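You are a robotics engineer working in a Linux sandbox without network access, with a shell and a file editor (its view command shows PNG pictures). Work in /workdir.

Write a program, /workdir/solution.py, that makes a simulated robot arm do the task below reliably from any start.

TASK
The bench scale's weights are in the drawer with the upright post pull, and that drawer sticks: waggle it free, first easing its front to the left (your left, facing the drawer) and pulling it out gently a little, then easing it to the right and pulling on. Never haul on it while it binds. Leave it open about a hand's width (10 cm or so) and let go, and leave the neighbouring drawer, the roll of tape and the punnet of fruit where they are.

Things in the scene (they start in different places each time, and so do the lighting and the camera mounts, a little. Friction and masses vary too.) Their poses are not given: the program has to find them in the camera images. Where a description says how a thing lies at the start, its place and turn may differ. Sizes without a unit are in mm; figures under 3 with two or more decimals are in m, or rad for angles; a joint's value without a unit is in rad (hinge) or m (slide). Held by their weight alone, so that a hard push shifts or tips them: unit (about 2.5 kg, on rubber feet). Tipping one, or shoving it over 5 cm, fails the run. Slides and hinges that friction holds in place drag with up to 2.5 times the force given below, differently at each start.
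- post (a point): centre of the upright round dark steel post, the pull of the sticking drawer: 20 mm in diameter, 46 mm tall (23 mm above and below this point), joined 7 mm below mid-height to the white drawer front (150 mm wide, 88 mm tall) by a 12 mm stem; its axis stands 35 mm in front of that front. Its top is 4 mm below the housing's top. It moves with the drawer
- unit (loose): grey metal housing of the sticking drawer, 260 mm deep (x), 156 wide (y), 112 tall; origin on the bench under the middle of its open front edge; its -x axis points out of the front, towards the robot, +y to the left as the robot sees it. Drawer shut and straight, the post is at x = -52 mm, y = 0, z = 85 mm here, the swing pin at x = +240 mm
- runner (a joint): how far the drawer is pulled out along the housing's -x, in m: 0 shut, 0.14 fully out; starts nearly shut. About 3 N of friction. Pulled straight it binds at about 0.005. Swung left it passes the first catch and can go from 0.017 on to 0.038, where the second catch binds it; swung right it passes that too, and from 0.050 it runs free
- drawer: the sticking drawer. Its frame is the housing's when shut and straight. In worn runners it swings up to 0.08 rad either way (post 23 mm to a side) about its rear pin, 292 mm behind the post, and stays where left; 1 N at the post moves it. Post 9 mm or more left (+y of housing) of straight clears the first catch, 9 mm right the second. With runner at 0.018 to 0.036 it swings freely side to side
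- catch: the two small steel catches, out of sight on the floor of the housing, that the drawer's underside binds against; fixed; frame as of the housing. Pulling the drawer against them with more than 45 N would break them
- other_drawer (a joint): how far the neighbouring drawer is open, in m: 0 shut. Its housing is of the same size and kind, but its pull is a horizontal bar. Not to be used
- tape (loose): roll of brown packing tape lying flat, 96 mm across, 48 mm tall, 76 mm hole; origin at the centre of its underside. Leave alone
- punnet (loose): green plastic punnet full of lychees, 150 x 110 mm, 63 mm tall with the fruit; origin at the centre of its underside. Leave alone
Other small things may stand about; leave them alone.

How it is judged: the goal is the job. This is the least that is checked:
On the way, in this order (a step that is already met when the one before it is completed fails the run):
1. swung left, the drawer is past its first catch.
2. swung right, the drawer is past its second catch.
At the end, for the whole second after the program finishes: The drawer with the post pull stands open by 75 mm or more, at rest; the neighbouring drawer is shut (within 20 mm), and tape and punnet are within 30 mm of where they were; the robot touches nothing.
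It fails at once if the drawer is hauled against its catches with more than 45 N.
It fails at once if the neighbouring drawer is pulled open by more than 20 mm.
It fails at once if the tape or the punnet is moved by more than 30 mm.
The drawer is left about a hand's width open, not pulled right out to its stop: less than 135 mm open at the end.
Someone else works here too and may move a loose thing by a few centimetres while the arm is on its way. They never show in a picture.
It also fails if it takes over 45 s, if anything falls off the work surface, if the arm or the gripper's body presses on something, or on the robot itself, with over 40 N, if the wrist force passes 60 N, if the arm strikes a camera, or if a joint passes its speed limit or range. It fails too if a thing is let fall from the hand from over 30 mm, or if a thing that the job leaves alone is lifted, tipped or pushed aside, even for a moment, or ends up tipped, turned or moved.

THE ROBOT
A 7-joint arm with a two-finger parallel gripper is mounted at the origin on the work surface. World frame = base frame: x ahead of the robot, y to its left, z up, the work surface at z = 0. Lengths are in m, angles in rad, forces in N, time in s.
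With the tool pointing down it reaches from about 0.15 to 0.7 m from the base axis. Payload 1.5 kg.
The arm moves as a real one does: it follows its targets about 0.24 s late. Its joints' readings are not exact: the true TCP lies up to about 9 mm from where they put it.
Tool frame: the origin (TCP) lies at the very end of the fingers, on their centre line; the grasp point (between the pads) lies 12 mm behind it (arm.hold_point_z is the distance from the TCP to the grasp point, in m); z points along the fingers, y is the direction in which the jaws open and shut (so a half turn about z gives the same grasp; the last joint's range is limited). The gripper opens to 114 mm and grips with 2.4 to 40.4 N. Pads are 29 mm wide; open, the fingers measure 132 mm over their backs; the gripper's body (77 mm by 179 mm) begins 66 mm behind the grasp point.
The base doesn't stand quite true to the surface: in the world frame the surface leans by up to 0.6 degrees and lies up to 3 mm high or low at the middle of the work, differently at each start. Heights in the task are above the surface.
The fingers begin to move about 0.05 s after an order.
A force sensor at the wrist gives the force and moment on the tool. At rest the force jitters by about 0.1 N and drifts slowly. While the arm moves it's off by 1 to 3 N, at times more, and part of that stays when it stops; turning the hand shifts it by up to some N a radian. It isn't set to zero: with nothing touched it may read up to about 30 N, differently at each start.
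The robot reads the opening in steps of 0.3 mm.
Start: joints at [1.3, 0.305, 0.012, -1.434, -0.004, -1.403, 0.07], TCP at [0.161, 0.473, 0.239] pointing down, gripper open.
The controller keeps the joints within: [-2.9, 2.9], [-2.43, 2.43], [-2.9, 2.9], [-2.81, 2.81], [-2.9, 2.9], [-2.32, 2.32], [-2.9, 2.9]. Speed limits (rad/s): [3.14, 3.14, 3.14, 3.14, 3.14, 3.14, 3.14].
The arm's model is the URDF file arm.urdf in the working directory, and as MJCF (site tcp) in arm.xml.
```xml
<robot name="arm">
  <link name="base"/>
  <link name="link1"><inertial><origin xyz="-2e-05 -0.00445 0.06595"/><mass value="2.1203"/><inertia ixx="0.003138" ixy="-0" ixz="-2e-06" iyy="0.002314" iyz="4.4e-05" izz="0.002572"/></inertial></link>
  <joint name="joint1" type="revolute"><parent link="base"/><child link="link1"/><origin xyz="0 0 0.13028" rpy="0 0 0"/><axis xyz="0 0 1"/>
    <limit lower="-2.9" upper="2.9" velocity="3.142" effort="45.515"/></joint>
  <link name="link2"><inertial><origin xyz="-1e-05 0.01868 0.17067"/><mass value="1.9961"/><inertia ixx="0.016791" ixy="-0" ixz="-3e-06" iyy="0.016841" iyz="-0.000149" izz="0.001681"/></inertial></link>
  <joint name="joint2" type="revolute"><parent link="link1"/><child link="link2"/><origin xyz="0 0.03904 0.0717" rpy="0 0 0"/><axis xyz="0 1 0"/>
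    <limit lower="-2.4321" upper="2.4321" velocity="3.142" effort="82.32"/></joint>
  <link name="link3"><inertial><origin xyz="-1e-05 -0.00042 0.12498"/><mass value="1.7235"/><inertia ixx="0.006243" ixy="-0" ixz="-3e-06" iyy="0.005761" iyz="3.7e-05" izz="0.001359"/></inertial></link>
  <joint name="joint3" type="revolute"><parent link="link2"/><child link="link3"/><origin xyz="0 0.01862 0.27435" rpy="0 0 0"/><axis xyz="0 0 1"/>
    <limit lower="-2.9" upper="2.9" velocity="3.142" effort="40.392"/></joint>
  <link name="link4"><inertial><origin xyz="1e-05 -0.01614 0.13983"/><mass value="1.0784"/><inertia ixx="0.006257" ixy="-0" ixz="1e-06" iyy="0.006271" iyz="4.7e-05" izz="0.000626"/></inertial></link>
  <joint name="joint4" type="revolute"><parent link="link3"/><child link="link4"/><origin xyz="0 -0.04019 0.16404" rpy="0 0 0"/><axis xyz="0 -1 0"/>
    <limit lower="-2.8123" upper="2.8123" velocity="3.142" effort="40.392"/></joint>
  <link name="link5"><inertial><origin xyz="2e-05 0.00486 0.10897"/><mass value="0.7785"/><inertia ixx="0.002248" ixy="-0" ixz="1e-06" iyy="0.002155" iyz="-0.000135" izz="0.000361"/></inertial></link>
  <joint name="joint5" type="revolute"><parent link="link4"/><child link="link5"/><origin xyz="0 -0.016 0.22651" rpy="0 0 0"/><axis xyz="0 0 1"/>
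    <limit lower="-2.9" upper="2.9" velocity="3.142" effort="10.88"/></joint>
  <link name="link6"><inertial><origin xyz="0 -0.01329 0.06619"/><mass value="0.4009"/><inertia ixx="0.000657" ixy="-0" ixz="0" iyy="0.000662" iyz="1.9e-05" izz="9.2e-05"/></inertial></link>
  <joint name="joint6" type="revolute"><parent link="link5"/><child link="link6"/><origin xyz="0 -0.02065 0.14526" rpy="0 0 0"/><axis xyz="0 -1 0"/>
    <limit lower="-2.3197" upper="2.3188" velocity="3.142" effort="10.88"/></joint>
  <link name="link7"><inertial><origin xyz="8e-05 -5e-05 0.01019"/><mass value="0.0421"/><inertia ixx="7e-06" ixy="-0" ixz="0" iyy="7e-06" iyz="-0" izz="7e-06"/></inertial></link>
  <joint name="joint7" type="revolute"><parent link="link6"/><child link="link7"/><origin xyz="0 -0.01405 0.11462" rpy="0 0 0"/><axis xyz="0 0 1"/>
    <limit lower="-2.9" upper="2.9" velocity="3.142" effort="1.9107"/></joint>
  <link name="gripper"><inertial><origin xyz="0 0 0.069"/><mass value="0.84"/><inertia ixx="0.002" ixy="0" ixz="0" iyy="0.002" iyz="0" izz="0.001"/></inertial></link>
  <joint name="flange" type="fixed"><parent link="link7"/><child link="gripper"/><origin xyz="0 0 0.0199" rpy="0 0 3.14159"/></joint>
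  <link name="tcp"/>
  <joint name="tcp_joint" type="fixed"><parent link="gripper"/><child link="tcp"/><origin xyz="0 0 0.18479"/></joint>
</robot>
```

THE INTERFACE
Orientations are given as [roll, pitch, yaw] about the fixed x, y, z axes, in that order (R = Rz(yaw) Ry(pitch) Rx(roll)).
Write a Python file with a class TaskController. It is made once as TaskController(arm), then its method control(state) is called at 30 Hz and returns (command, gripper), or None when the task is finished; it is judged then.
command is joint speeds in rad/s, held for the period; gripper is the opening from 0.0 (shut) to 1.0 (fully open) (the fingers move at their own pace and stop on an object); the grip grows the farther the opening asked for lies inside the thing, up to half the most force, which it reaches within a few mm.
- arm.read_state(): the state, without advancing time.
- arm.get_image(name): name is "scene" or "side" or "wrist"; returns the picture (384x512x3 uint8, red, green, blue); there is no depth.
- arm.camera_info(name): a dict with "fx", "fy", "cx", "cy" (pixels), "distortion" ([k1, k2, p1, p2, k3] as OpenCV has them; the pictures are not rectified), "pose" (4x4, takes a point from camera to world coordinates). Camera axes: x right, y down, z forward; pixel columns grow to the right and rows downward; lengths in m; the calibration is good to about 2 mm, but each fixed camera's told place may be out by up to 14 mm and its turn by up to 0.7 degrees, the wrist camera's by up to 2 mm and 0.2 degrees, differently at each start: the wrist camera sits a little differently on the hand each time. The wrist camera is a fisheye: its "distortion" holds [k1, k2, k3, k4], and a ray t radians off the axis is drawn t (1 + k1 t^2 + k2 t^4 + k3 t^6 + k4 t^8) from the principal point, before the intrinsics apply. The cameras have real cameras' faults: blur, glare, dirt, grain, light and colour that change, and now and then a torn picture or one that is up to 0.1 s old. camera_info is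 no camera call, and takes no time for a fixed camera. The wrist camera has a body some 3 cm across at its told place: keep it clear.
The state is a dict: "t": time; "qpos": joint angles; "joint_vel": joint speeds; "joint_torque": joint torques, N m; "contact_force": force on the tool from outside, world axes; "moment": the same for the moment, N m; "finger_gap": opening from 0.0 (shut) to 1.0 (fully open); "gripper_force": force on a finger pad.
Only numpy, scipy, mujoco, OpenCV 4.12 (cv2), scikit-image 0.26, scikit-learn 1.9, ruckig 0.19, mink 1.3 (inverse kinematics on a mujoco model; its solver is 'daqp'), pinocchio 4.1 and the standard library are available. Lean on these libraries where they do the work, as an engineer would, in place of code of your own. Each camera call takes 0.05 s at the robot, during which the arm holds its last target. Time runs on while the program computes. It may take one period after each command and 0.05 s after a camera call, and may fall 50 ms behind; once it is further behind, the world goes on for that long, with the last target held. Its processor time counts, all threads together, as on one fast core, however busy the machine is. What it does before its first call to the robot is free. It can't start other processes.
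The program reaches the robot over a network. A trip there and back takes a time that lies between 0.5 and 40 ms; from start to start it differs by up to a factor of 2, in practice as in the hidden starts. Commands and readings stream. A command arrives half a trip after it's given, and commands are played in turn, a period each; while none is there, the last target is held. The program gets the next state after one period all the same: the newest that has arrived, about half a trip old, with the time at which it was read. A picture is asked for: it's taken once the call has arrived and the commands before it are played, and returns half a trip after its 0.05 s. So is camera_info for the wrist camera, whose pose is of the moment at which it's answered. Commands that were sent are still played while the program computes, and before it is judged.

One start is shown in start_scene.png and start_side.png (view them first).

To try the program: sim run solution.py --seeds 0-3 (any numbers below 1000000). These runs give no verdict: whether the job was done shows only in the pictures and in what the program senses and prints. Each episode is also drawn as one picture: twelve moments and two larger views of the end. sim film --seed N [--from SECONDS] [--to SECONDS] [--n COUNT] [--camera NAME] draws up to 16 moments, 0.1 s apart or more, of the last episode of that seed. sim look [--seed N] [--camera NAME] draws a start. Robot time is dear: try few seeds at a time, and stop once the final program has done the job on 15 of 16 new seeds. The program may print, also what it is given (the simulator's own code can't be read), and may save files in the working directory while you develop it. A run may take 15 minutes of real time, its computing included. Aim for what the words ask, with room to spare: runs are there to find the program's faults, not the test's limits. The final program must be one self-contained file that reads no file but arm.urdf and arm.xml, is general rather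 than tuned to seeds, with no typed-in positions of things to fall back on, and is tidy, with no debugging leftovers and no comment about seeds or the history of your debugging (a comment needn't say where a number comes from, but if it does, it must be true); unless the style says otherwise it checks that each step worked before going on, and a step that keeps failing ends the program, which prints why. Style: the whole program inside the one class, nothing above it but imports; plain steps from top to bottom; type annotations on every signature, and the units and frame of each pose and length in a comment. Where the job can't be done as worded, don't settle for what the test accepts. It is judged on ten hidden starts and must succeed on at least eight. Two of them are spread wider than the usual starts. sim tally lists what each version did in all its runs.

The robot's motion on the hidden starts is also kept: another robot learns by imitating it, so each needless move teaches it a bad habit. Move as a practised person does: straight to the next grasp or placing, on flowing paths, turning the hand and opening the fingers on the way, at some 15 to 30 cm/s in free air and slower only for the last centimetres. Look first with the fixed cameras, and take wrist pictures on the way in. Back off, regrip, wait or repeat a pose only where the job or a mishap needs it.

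```bash
cd /workdir; ls -la; cat arm.xml; sim --help; nproc
```

View /workdir/start_scene.png

View /workdir/start_side.png

```text
total 584
drwxr-xr-x  3 agent agent   4096 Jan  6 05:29 .
drwxr-xr-x 23 root  root    4096 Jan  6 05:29 ..
-rw-r--r--  1 agent agent   3461 Jan  1  1970 arm.urdf
-rw-r--r--  1 agent agent   2403 Jan  1  1970 arm.xml
drwxr-xr-x  2 agent agent   4096 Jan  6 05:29 pics
-rw-r--r--  1 agent agent 304045 Jan  1  1970 start_scene.png
-rw-r--r--  1 agent agent 269201 Jan  1  1970 start_side.png
<mujoco model="arm">
  <compiler angle="radian" eulerseq="XYZ"/>
  <worldbody>
    <body name="link1" pos="0 0 0.13028" euler="0 0 0">
      <joint name="joint1" axis="0 0 1" range="-2.9 2.9" armature="0.22"/>
      <inertial pos="-2e-05 -0.00445 0.06595" mass="2.1203" fullinertia="0.003138 0.002314 0.002572 -0 -2e-06 4.4e-05"/>
      <body name="link2" pos="0 0.03904 0.0717" euler="0 0 0">
        <joint name="joint2" axis="0 1 0" range="-2.4321 2.4321" armature="0.391"/>
        <inertial pos="-1e-05 0.01868 0.17067" mass="1.9961" fullinertia="0.016791 0.016841 0.001681 -0 -3e-06 -0.000149"/>
        <body name="link3" pos="0 0.01862 0.27435" euler="0 0 0">
          <joint name="joint3" axis="0 0 1" range="-2.9 2.9" armature="0.102"/>
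          <inertial pos="-1e-05 -0.00042 0.12498" mass="1.7235" fullinertia="0.006243 0.005761 0.001359 -0 -3e-06 3.7e-05"/>
          <body name="link4" pos="0 -0.04019 0.16404" euler="0 0 0">
            <joint name="joint4" axis="0 -1 0" range="-2.8123 2.8123" armature="0.101"/>
            <inertial pos="1e-05 -0.01614 0.13983" mass="1.0784" fullinertia="0.006257 0.006271 0.000626 -0 1e-06 4.7e-05"/>
            <body name="link5" pos="0 -0.016 0.22651" euler="0 0 0">
              <joint name="joint5" axis="0 0 1" range="-2.9 2.9" armature="0.0219"/>
              <inertial pos="2e-05 0.00486 0.10897" mass="0.7785" fullinertia="0.002248 0.002155 0.000361 -0 1e-06 -0.000135"/>
              <body name="link6" pos="0 -0.02065 0.14526" euler="0 0 0">
                <joint name="joint6" axis="0 -1 0" range="-2.3197 2.3188" armature="0.0215"/>
                <inertial pos="0 -0.01329 0.06619" mass="0.4009" fullinertia="0.000657 0.000662 9.2e-05 -0 0 1.9e-05"/>
                <body name="link7" pos="0 -0.01405 0.11462" euler="0 0 0">
                  <joint name="joint7" axis="0 0 1" range="-2.9 2.9" armature="0.00223"/>
                  <inertial pos="8e-05 -5e-05 0.01019" mass="0.0421" fullinertia="7e-06 7e-06 7e-06 -0 0 -0"/>
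                  <body name="gripper" pos="0 0 0.0199" euler="0 0 3.14159">
                    <inertial pos="0 0 0.069" mass="0.84" diaginertia="0.002 0.002 0.001"/>
                    <site name="tcp" pos="0 0 0.18479"/>
                  </body>
                </body>
              </body>
            </body>
          </body>
        </body>
      </body>
    </body>
  </worldbody>
</mujoco>usage: sim [-h] {run,look,film,tally} ...

positional arguments:
  {run,look,film,tally}

options:
  -h, --help            show this help message and exit
4
```

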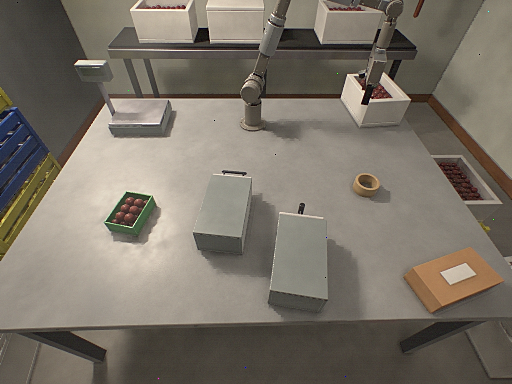

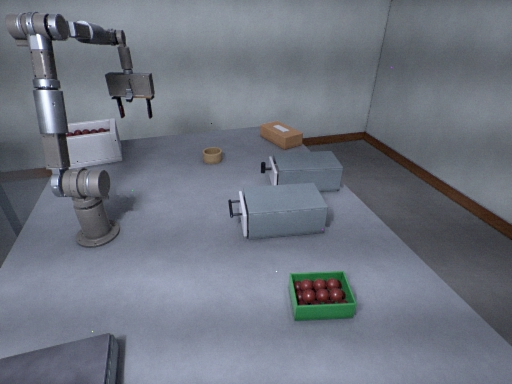

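```bash
cd /workdir; for c in run look film tally; do sim $c -h; done; ls pics; sim look --seed 1; sim look --seed 1 --camera wrist; ls pics; python -V
```

```text
usage: sim run [-h] [--seeds SEEDS] [--film] program

positional arguments:
  program

options:
  -h, --help     show this help message and exit
  --seeds SEEDS
  --film
usage: sim look [-h] [--seed SEED] [--camera CAMERA]

options:
  -h, --help       show this help message and exit
  --seed SEED
  --camera CAMERA
usage: sim film [-h] [--seed SEED] [--from START] [--to STOP] [--n N]
                [--camera CAMERA]

options:
  -h, --help       show this help message and exit
  --seed SEED
  --from START
  --to STOP
  --n N
  --camera CAMERA
usage: sim tally [-h] [program]

positional arguments:
  program

options:
  -h, --help  show this help message and exit
picture: /workdir/pics/look_1.png
picture: /workdir/pics/look_2.png
look_1.png
look_2.png
Python 3.13.15
```

View /workdir/pics/look_1.png

View /workdir/pics/look_2.png

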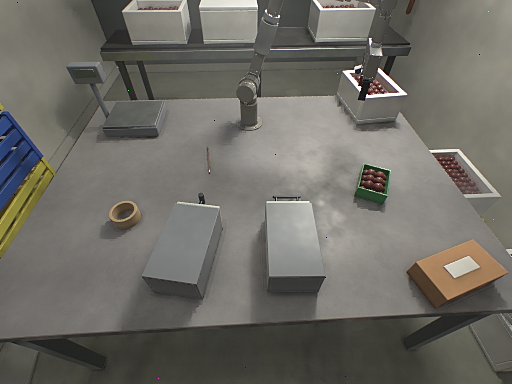

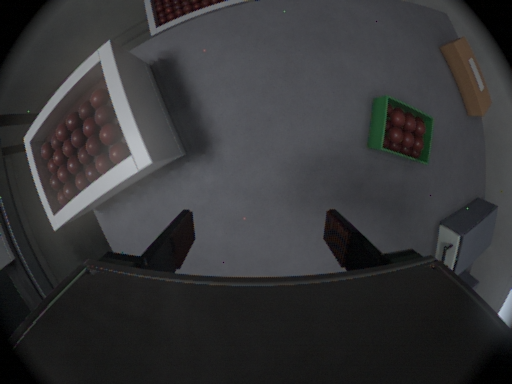

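```bash
cd /workdir; mkdir -p data; cat > capture.py <<'E'
import pickle, os, numpy as np
class TaskController:
    def __init__(self, arm): self.arm=arm
    def control(self, s):
        d={'state':s}
        for n in ('scene','side','wrist'):
            d[n]=self.arm.get_image(n); d[n+'_info']=self.arm.camera_info(n)
        k=len(os.listdir('data'))
        pickle.dump(d,open(f'data/s{k:03d}.pkl','wb'))
        if k==0: print({a:b for a,b in d.items() if a not in('scene','side','wrist')}, self.arm.hold_point_z, dir(self.arm))
        return None
E
time sim run capture.py --seeds 0-0; time sim run capture.py --seeds 1-15; ls data pics
```

```text
seed 0: ran (1.47 s)
  peaks (forces smoothed over 0.04 s; joint_speed as a share of its limit): {'wrist_N': 0.06, 'joint_speed': 0.0}
  printed:
    {'state': {'t': 0.0, 'qpos': array([ 1.30166039e+00,  3.04910204e-01,  1.45392986e-02, -1.43876195e+00,
           -2.60708330e-04, -1.40277193e+00,  6.87697431e-02]), 'joint_vel': array([-0.00067646, -0.00096173, -0.00012534,  0.00027521,  0.00265087,
            0.00144875,  0.00135301]), 'joint_torque': array([ -0.02693184, -20.15392625,  -0.51609549,   8.31408256,
            -0.43129332,  -0.29157169,   0.02092393]), 'contact_force': array([ 2.25771264,  4.34302717, -7.27480652]), 'moment': array([ 0.10261832, -0.1378192 , -0.05350058]), 'gripper_force': 0.0, 'finger_gap': 0.9999299719887957}, 'scene_info': {'fx': 263.04, 'fy': 263.04, 'cx': 255.5, 'cy': 191.5, 'distortion': array([-0.0076,  0.0103,  0.    ,  0.    ,  0.    ]), 'pose': array([[ 0.01018116,  0.76182081, -0.6477078 ,  1.19419256],
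           [ 0.99981636,  0.00276132,  0.01896367, -0.02121825],
           [ 0.01623544, -0.64778193, -0.7616528 ,  0.84203884],
           [ 0.        ,  0.        ,  0.        ,  1.        ]])}, 'side_info': {'fx': 313.44800000000004, 'fy': 313.03200000000004, 'cx': 255.484, 'cy': 190.44400000000002, 'distortion': array([-0.05131,  0.06301, -0.00028,  0.00131, -0.0217 ]), 'pose': array([[ 9.61536071e-01, -1.43428116e-01,  2.34257891e-01,
             2.96561001e-01],
           [-2.74678413e-01, -5.00865453e-01,  8.20783508e-01,
            -9.52330841e-01],
           [-3.91747285e-04, -8.53558536e-01, -5.20996807e-01,
             6.71246146e-01],
           [ 0.00000000e+00,  0.00000000e+00,  0.00000000e+00,
             1.00000000e+00]])}, 'wrist_info': {'fx': 212.11599999999999, 'fy': 212.38000000000002, 'cx': 252.66799999999998, 'cy': 190.9, 'distortion': array([-1.84e-02, -1.22e-03, -1.33e-03,  4.00e-05]), 'pose': array([[ 0.94812939, -0.30594262, -0.08631211,  0.17474507],
           [-0.31787192, -0.91490645, -0.2488044 ,  0.54534309],
           [-0.00284763,  0.26333496, -0.96470026,  0.40193468],
           [ 0.        ,  0.        ,  0.        ,  1.        ]])}} 0.0115 ['Unreachable', '__class__', '__delattr__', '__dict__', '__dir__', '__doc__', '__eq__', '__format__', '__ge__', '__getattribute__', '__getstate__', '__gt__', '__hash__', '__init__', '__init_subclass__', '__le__', '__lt__', '__module__', '__ne__', '__new__', '__reduce__', '__reduce_ex__', '__repr__', '__setattr__', '__sizeof__', '__str__', '__subclasshook__', '__weakref__', 'camera_info', 'get_image', 'hold_point_z', 'read_state']
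1 run
seed 1: ran (1.47 s)
  peaks (forces smoothed over 0.04 s; joint_speed as a share of its limit): {'wrist_N': 0.18, 'joint_speed': 0.0}
seed 2: ran (1.47 s)
  peaks (forces smoothed over 0.04 s; joint_speed as a share of its limit): {'wrist_N': 0.07, 'joint_speed': 0.0}
seed 3: ran (1.47 s)
  peaks (forces smoothed over 0.04 s; joint_speed as a share of its limit): {'wrist_N': 0.4, 'joint_speed': 0.01}
seed 4: ran (1.47 s)
  peaks (forces smoothed over 0.04 s; joint_speed as a share of its limit): {'wrist_N': 0.58, 'joint_speed': 0.01}
seed 5: ran (1.47 s)
  peaks (forces smoothed over 0.04 s; joint_speed as a share of its limit): {'wrist_N': 0.03, 'joint_speed': 0.0}
seed 6: ran (1.47 s)
  peaks (forces smoothed over 0.04 s; joint_speed as a share of its limit): {'wrist_N': 0.17, 'joint_speed': 0.01}
seed 7: ran (1.47 s)
  peaks (forces smoothed over 0.04 s; joint_speed as a share of its limit): {'wrist_N': 0.12, 'joint_speed': 0.0}
seed 8: ran (1.48 s)
  peaks (forces smoothed over 0.04 s; joint_speed as a share of its limit): {'wrist_N': 0.23, 'joint_speed': 0.0}
seed 9: ran (1.47 s)
  peaks (forces smoothed over 0.04 s; joint_speed as a share of its limit): {'wrist_N': 0.22, 'joint_speed': 0.01}
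seed 10: ran (1.47 s)
  peaks (forces smoothed over 0.04 s; joint_speed as a share of its limit): {'wrist_N': 0.17, 'joint_speed': 0.01}
seed 11: ran (1.48 s)
  peaks (forces smoothed over 0.04 s; joint_speed as a share of its limit): {'wrist_N': 0.19, 'joint_speed': 0.01}
seed 12: ran (1.47 s)
  peaks (forces smoothed over 0.04 s; joint_speed as a share of its limit): {'wrist_N': 0.28, 'joint_speed': 0.01}
seed 13: ran (1.47 s)
  peaks (forces smoothed over 0.04 s; joint_speed as a share of its limit): {'wrist_N': 0.19, 'joint_speed': 0.01}
seed 14: ran (1.47 s)
  peaks (forces smoothed over 0.04 s; joint_speed as a share of its limit): {'wrist_N': 0.21, 'joint_speed': 0.01}
seed 15: ran (1.47 s)
  peaks (forces smoothed over 0.04 s; joint_speed as a share of its limit): {'wrist_N': 0.04, 'joint_speed': 0.0}
15 run
data:
s000.pkl
s001.pkl
s002.pkl
s003.pkl
s004.pkl
s005.pkl
s006.pkl
s007.pkl
s008.pkl
s009.pkl
s010.pkl
s011.pkl
s012.pkl
s013.pkl
s014.pkl
s015.pkl

pics:
look_1.png
look_2.png

real	0m4.105s
user	0m0.034s
sys	0m0.000s

real	0m19.259s
user	0m0.023s
sys	0m0.013s
```

```bash
cd /workdir; cat > mont.py <<'E'
import pickle,glob,cv2,numpy as np
D=[pickle.load(open(f,'rb')) for f in sorted(glob.glob('data/s*.pkl'))]
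for n in('scene','side'):
    im=[d[n][...,::-1] for d in D]
    cv2.imwrite(f'pics/m_{n}.png',np.vstack([np.hstack(im[i:i+4]) for i in range(0,16,4)]))
for d in D: print(d['scene_info']['pose'][:3,3].round(3),d['side_info']['pose'][:3,3].round(3),d['scene_info']['fx'],d['side_info']['fx'])
E
python mont.py
```

View /workdir/pics/m_scene.png

View /workdir/pics/m_side.png

```text
[ 1.194 -0.021  0.842] [ 0.297 -0.952  0.671] 263.04 313.44800000000004
[ 1.207 -0.035  0.788] [ 0.302 -0.935  0.692] 263.04 313.44800000000004
[ 1.209 -0.01   0.818] [ 0.293 -0.931  0.705] 263.04 313.44800000000004
[1.214 0.007 0.825] [ 0.316 -0.964  0.71 ] 263.04 313.44800000000004
[ 1.204 -0.02   0.823] [ 0.269 -0.919  0.67 ] 263.04 313.44800000000004
[ 1.204 -0.031  0.821] [ 0.275 -0.945  0.69 ] 263.04 313.44800000000004
[ 1.204 -0.017  0.829] [ 0.298 -0.942  0.696] 263.04 313.44800000000004
[ 1.182 -0.034  0.8  ] [ 0.273 -0.954  0.692] 263.04 313.44800000000004
[ 1.235 -0.012  0.792] [ 0.311 -0.951  0.719] 263.04 313.44800000000004
[ 1.202 -0.002  0.803] [ 0.313 -0.927  0.698] 263.04 313.44800000000004
[ 1.203 -0.007  0.819] [ 0.318 -0.926  0.718] 263.04 313.44800000000004
[1.184 0.005 0.818] [ 0.303 -0.949  0.724] 263.04 313.44800000000004
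[ 1.194 -0.     0.833] [ 0.272 -0.922  0.716] 263.04 313.44800000000004
[ 1.219 -0.012  0.821] [ 0.287 -0.944  0.711] 263.04 313.44800000000004
[ 1.207 -0.017  0.817] [ 0.283 -0.949  0.695] 263.04 313.44800000000004
[ 1.192 -0.046  0.801] [ 0.289 -0.938  0.696] 263.04 313.44800000000004
```

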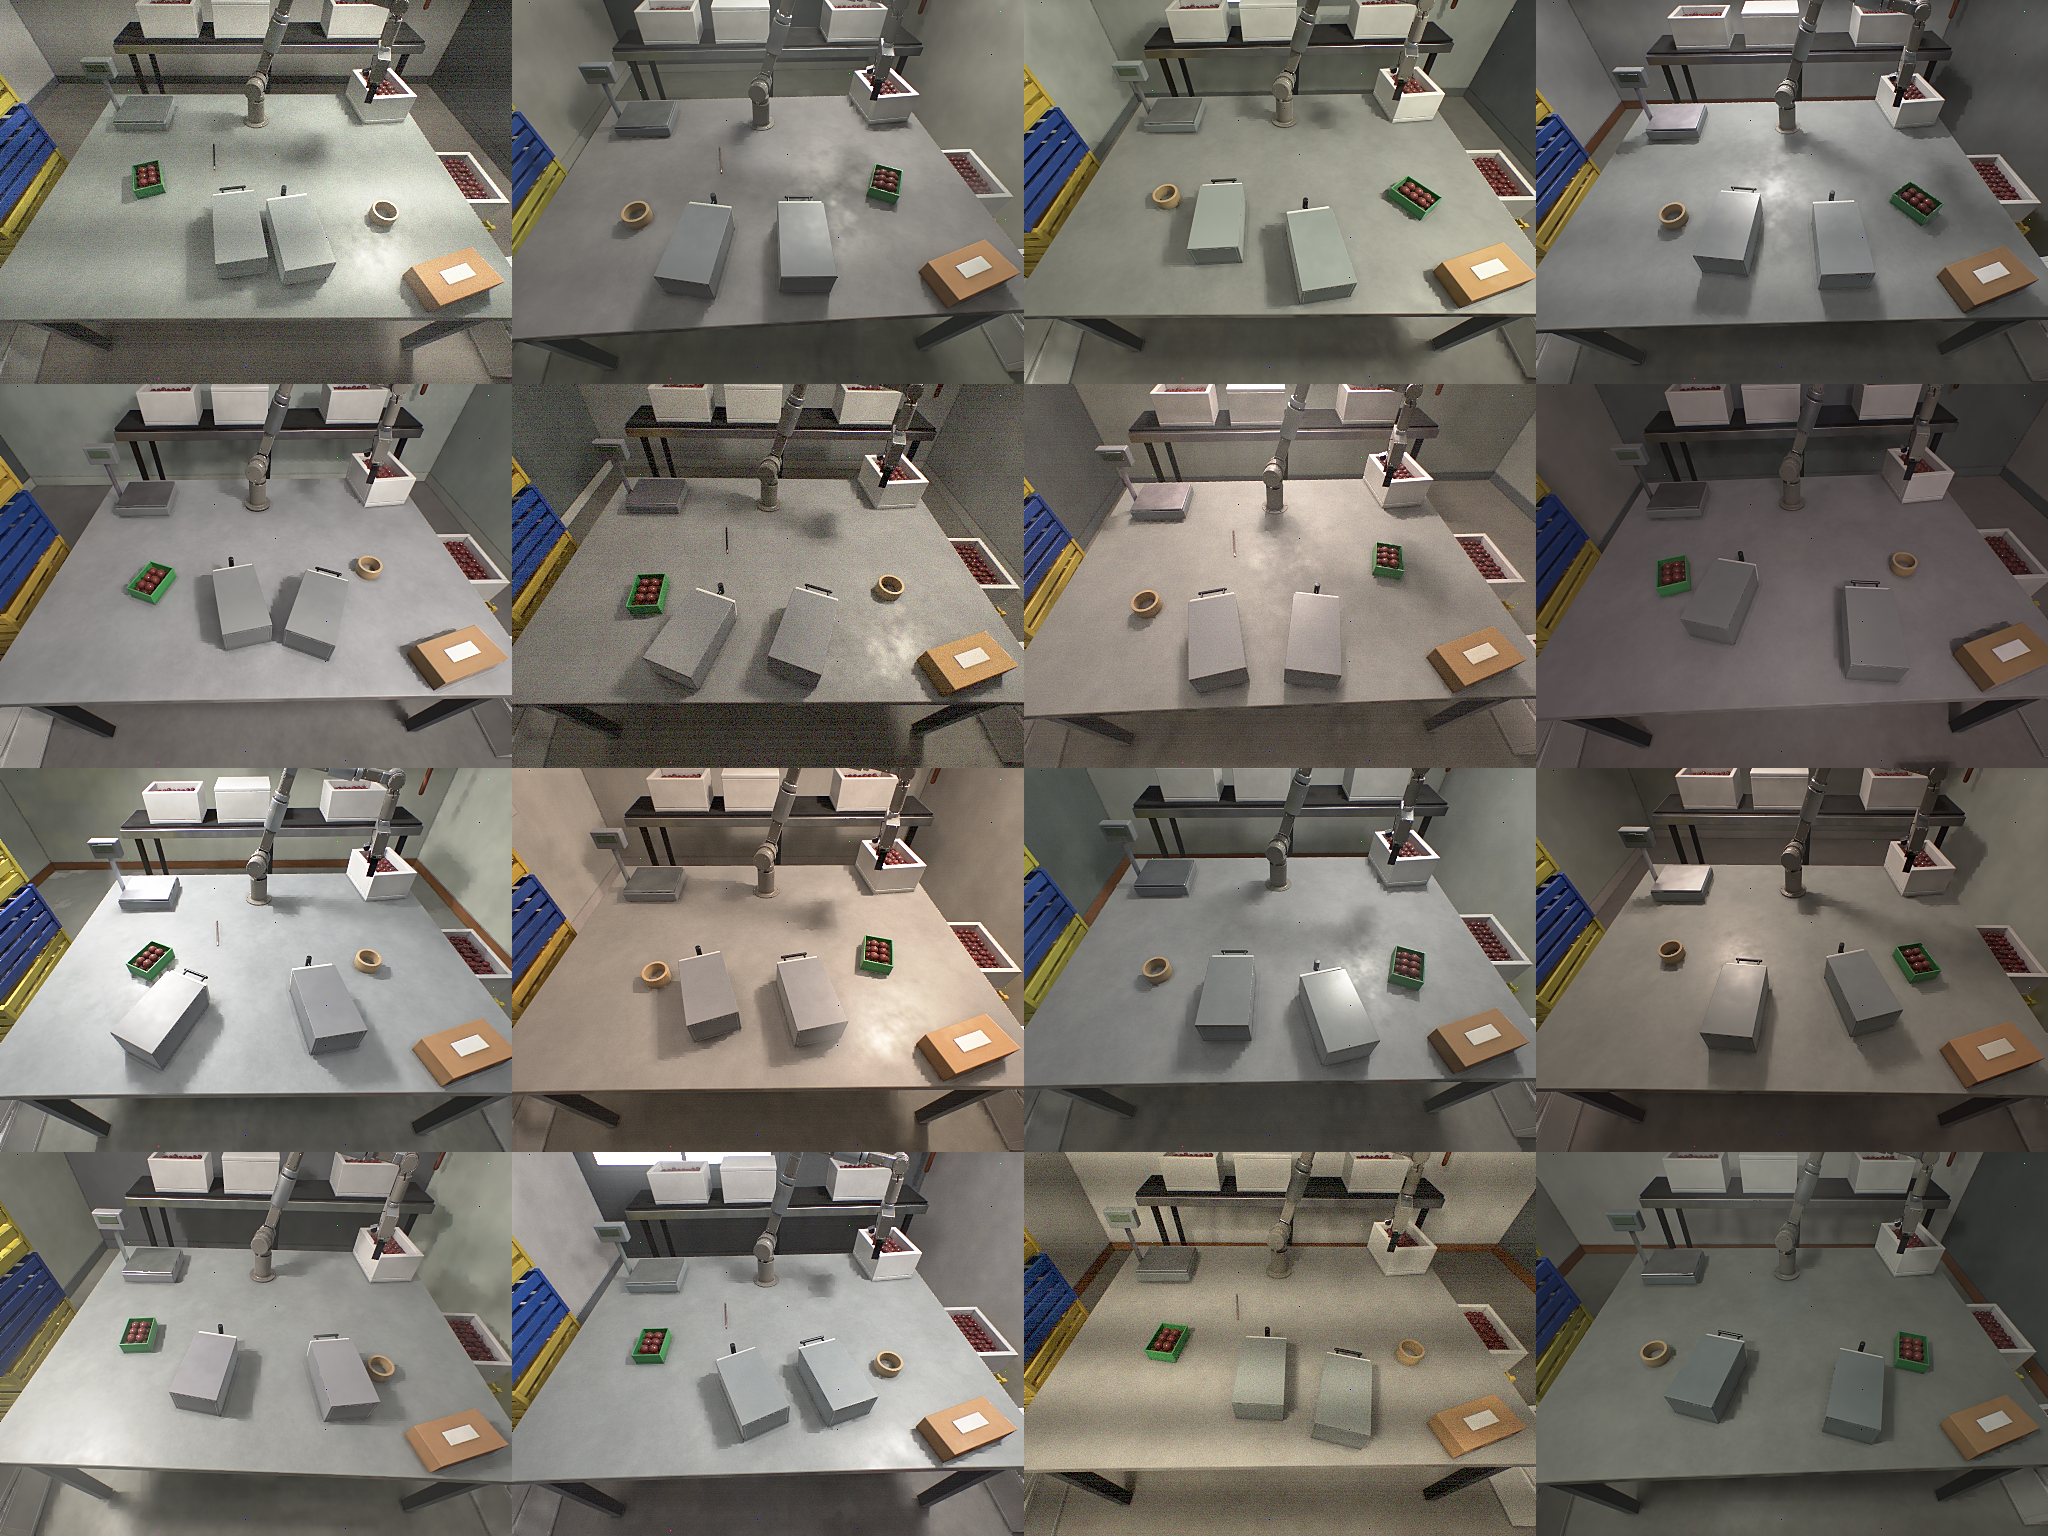

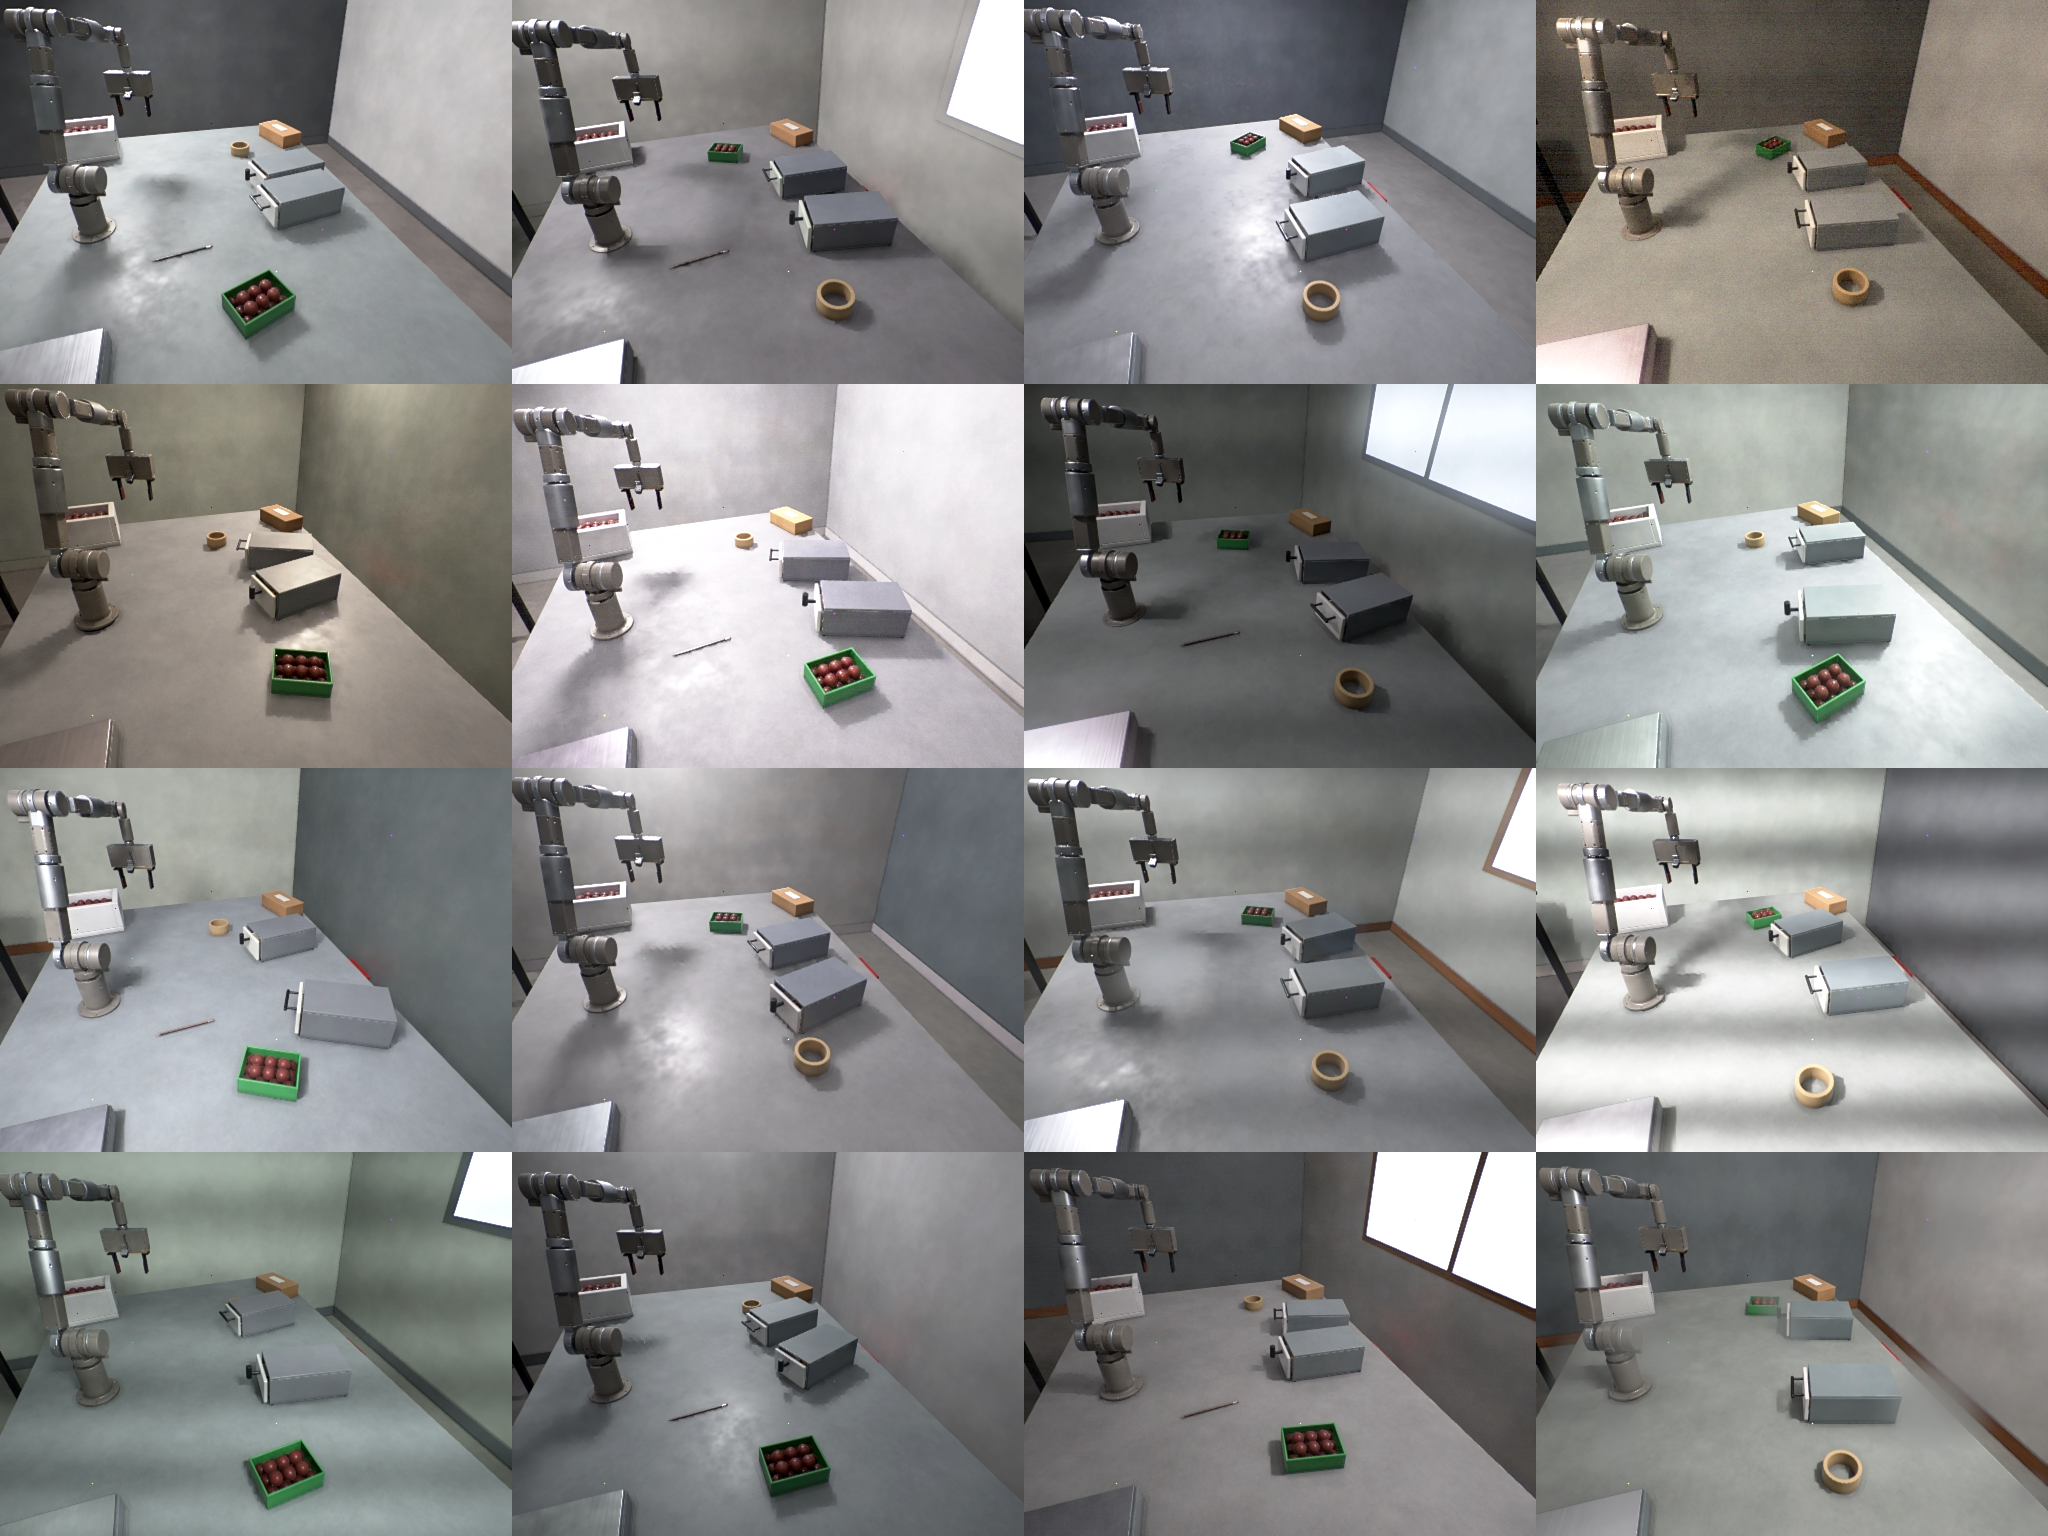

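```bash
cd /workdir; cat > zoom.py <<'E'
import pickle,glob,cv2,numpy as np
D=[pickle.load(open(f,'rb')) for f in sorted(glob.glob('data/s*.pkl'))]
r=[]
for k in (4,7,12):
    a=cv2.resize(D[k]['scene'][150:320,130:390,::-1],None,fx=3.5,fy=3.5,interpolation=cv2.INTER_CUBIC)
    b=cv2.resize(D[k]['side'][120:290,180:440,::-1],None,fx=3.5,fy=3.5,interpolation=cv2.INTER_CUBIC)
    r.append(np.hstack([a,b]))
cv2.imwrite('pics/z.png',np.vstack(r))
import mujoco
m=mujoco.MjModel.from_xml_path('arm.xml');d=mujoco.MjData(m)
np.set_printoptions(precision=4,suppress=True)
for k in range(4):
    d.qpos[:]=D[k]['state']['qpos'];mujoco.mj_forward(m,d)
    T=np.eye(4);T[:3,:3]=d.site_xmat[0].reshape(3,3);T[:3,3]=d.site_xpos[0]
    if k==0:print(T)
    print(np.linalg.inv(T)@D[k]['wrist_info']['pose'])
E
python zoom.py
```

View /workdir/pics/z.png

```text
[[ 0.3183  0.948  -0.0052  0.1579]
 [ 0.948  -0.3183 -0.0036  0.4725]
 [-0.0051 -0.0038 -1.      0.2365]
 [ 0.      0.      0.      1.    ]]
[[ 0.0005 -0.966  -0.2584  0.0735]
 [ 1.      0.0002  0.001  -0.0078]
 [-0.0009 -0.2584  0.966  -0.1658]
 [ 0.      0.      0.      1.    ]]
[[ 0.0006 -0.966  -0.2585  0.0735]
 [ 1.      0.0004  0.0009 -0.0079]
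 [-0.0007 -0.2585  0.966  -0.1658]
 [ 0.      0.      0.      1.    ]]
[[ 0.0005 -0.966  -0.2584  0.0735]
 [ 1.      0.0002  0.001  -0.0078]
 [-0.0009 -0.2584  0.966  -0.1658]
 [ 0.      0.      0.      1.    ]]
[[ 0.0004 -0.9659 -0.2589  0.0735]
 [ 1.      0.0002  0.0006 -0.0079]
 [-0.0006 -0.2589  0.9659 -0.1655]
 [ 0.      0.      0.      1.    ]]
```

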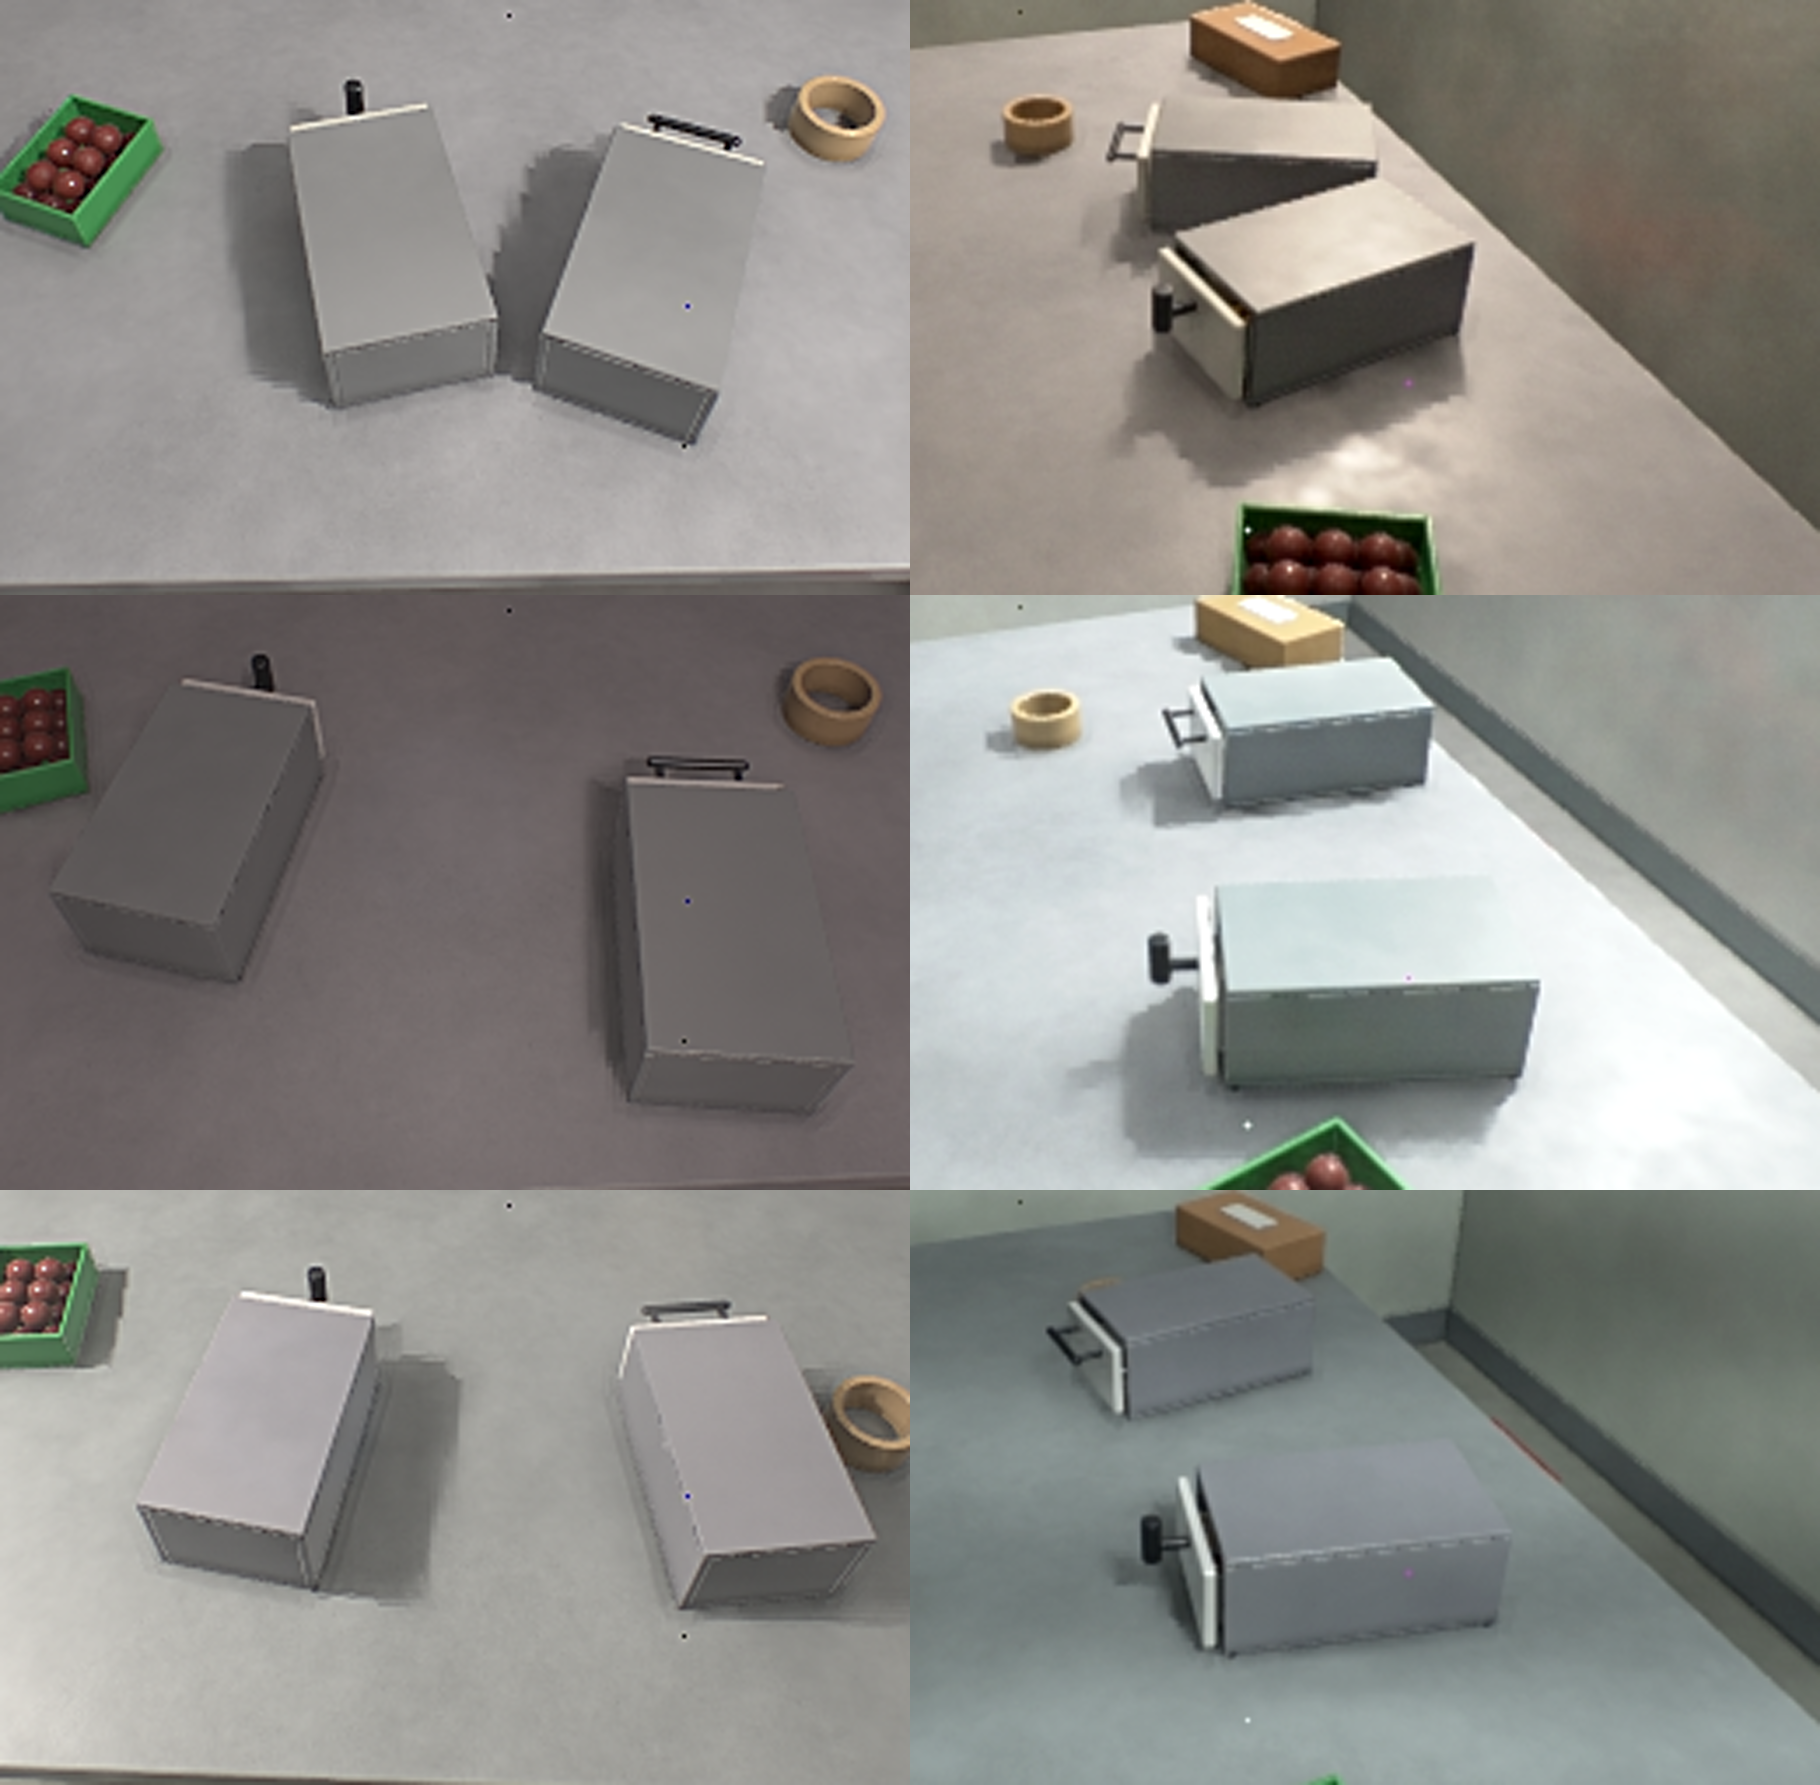

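```bash
cd /workdir; cat > p1.py <<'E'
import pickle,glob,cv2,numpy as np,time
cv2.setNumThreads(1)
def project(P,info,fish=False):
    T=info['pose'];c=(P-T[:3,3])@T[:3,:3];k=info['distortion']
    if fish:
        r=np.hypot(c[...,0],c[...,1])+1e-9;t=np.arctan2(r,c[...,2]);t2=t*t
        s=t*(1+t2*(k[0]+t2*(k[1]+t2*(k[2]+t2*k[3]))))/r
        u,v=c[...,0]*s,c[...,1]*s
    else:
        x,y=c[...,0]/c[...,2],c[...,1]/c[...,2];r2=x*x+y*y
        s=1+r2*(k[0]+r2*(k[1]+r2*k[4]))
        u=x*s+2*k[2]*x*y+k[3]*(r2+2*x*x);v=y*s+k[2]*(r2+2*y*y)+2*k[3]*x*y
    return np.stack([info['fx']*u+info['cx'],info['fy']*v+info['cy']],-1)
def search(img,info,centre=(0.6,0),half=0.55,yaws=np.arange(-0.8,0.81,0.04),px=0.004):
    n=int(half/px);a=np.arange(-n,n+1)*px
    X,Y=np.meshgrid(a+centre[0],a+centre[1])
    uv=project(np.stack([X,Y,np.full_like(X,.112)],-1),info).astype(np.float32)
    L=np.log(img.astype(np.float32).mean(2)+8)
    top=cv2.remap(L,uv,None,cv2.INTER_LINEAR,borderMode=cv2.BORDER_REPLICATE)
    best=np.full(top.shape,-9.,np.float32);by=np.zeros(top.shape,np.float32)
    def at(m,x,y): return np.roll(m,(-round(y/px),-round(x/px)),(0,1))
    for yaw in yaws:
        M=cv2.getRotationMatrix2D((n,n),np.degrees(yaw),1)
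        r=cv2.warpAffine(top,M,top.shape,borderMode=cv2.BORDER_REPLICATE)
        lx=cv2.blur(r,(15,1));ly=cv2.blur(r,(1,11))
        gy=np.abs(at(lx,0,px)-at(lx,0,-px));gx=np.abs(at(ly,px,0)-at(ly,-px,0))
        gy=gy/(gy+.06);gx=gx/(gx+.06)
        s=sum(at(gy,x,y) for x in(.035,.1,.16,.225) for y in(-.078,.078))/8
        s=s+sum(at(gx,.26,y) for y in(-.05,0,.05))/6
        ridge=np.clip(ly-np.maximum(at(ly,.012,0),at(ly,-.012,0)),0,None);ridge=cv2.dilate(ridge/(ridge+.1),np.ones((1,3)))
        s=s+sum(at(ridge,-.006,y) for y in(-.045,0,.045))/4
        s=cv2.warpAffine(s,M,top.shape,flags=cv2.WARP_INVERSE_MAP|cv2.INTER_LINEAR)
        by[s>best]=yaw;best=np.maximum(best,s)
    best[(np.hypot(X,Y)>.85)|(X<.25)]=0
    out=[]
    for i in range(3):
        j=np.unravel_index(best.argmax(),best.shape);out.append((X[j],Y[j],by[j],best[j]))
        best[np.hypot(X-X[j],Y-Y[j])<.12]=0
    return out
def draw(im,info,p,col,fish=False,S=1):
    c,s=np.cos(p[2]),np.sin(p[2])
    q=np.array([[0,-.078,.112],[.26,-.078,.112],[.26,.078,.112],[0,.078,.112],[0,-.078,.112]])
    q=np.concatenate([np.linspace(q[i],q[i+1],10) for i in range(4)])
    W=q@np.array([[c,s,0],[-s,c,0],[0,0,1]])+[p[0],p[1],0]
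    cv2.polylines(im,[((project(W,info,fish)+.5)*S*16-8).astype(np.int32)],False,col,1,cv2.LINE_AA,4)
if __name__=='__main__':
    D=[pickle.load(open(f,'rb')) for f in sorted(glob.glob('data/s*.pkl'))];ims=[]
    for d in D:
        t=time.time();o=search(d['scene'],d['scene_info']);print(round(time.time()-t,3),np.round(o,3).tolist())
        im=d['scene'][...,::-1].copy()
        for p,c in zip(o,[(0,0,255),(0,255,0),(255,0,0)]):draw(im,d['scene_info'],p,c)
        ims.append(im[120:330,80:430])
    cv2.imwrite('pics/z.png',np.vstack([np.hstack(ims[i:i+4]) for i in range(0,16,4)]))
E
python p1.py
```

View /workdir/pics/z.png

```text
0.08 [[0.584, -0.084, 0.16, 1.698], [0.604, 0.116, 0.16, 1.565], [0.696, 0.472, 0.0, 1.218]]
0.074 [[0.656, 0.104, 0.0, 1.62], [0.652, -0.196, -0.2, 1.438], [0.528, 0.48, 0.4, 1.071]]
0.075 [[0.688, 0.088, 0.16, 1.595], [0.572, -0.216, 0.04, 1.444], [0.628, 0.472, 0.0, 1.351]]
0.075 [[0.62, 0.164, 0.0, 1.623], [0.564, -0.188, -0.12, 1.364], [0.6, 0.42, 0.76, 1.237]]
0.077 [[0.612, 0.236, -0.36, 1.434], [0.572, -0.1, 0.24, 1.415], [0.596, 0.476, 0.16, 0.97]]
0.08 [[0.688, -0.204, -0.36, 1.718], [0.676, 0.148, -0.36, 1.57], [0.672, -0.464, 0.2, 1.32]]
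0.081 [[0.68, -0.228, 0.24, 1.526], [0.68, 0.124, -0.12, 1.37], [0.468, 0.468, 0.0, 1.082]]
0.082 [[0.66, 0.24, -0.12, 1.436], [0.516, -0.212, -0.32, 1.419], [0.616, 0.54, 0.48, 0.862]]
0.08 [[0.628, 0.18, 0.16, 1.477], [0.664, -0.26, -0.44, 1.309], [0.58, -0.408, 0.72, 1.198]]
0.081 [[0.572, -0.232, 0.32, 1.494], [0.588, 0.12, 0.2, 1.485], [0.624, 0.472, 0.0, 1.015]]
0.08 [[0.6, -0.156, 0.0, 1.713], [0.676, 0.152, 0.24, 1.658], [0.612, 0.476, -0.2, 1.152]]
0.081 [[0.544, 0.188, 0.28, 1.605], [0.604, -0.168, -0.12, 1.372], [0.624, 0.488, 0.24, 1.037]]
0.072 [[0.556, -0.16, -0.2, 1.434], [0.576, 0.248, 0.16, 1.227], [0.388, -0.428, 0.0, 1.012]]
0.072 [[0.58, 0.188, 0.28, 1.473], [0.62, -0.116, 0.4, 1.438], [0.52, -0.468, 0.0, 1.066]]
0.073 [[0.58, -0.052, -0.04, 1.499], [0.668, 0.236, -0.28, 1.473], [0.608, -0.412, -0.76, 1.015]]
0.075 [[0.644, 0.236, -0.32, 1.499], [0.564, -0.24, -0.28, 1.327], [0.688, 0.388, -0.32, 1.084]]
```

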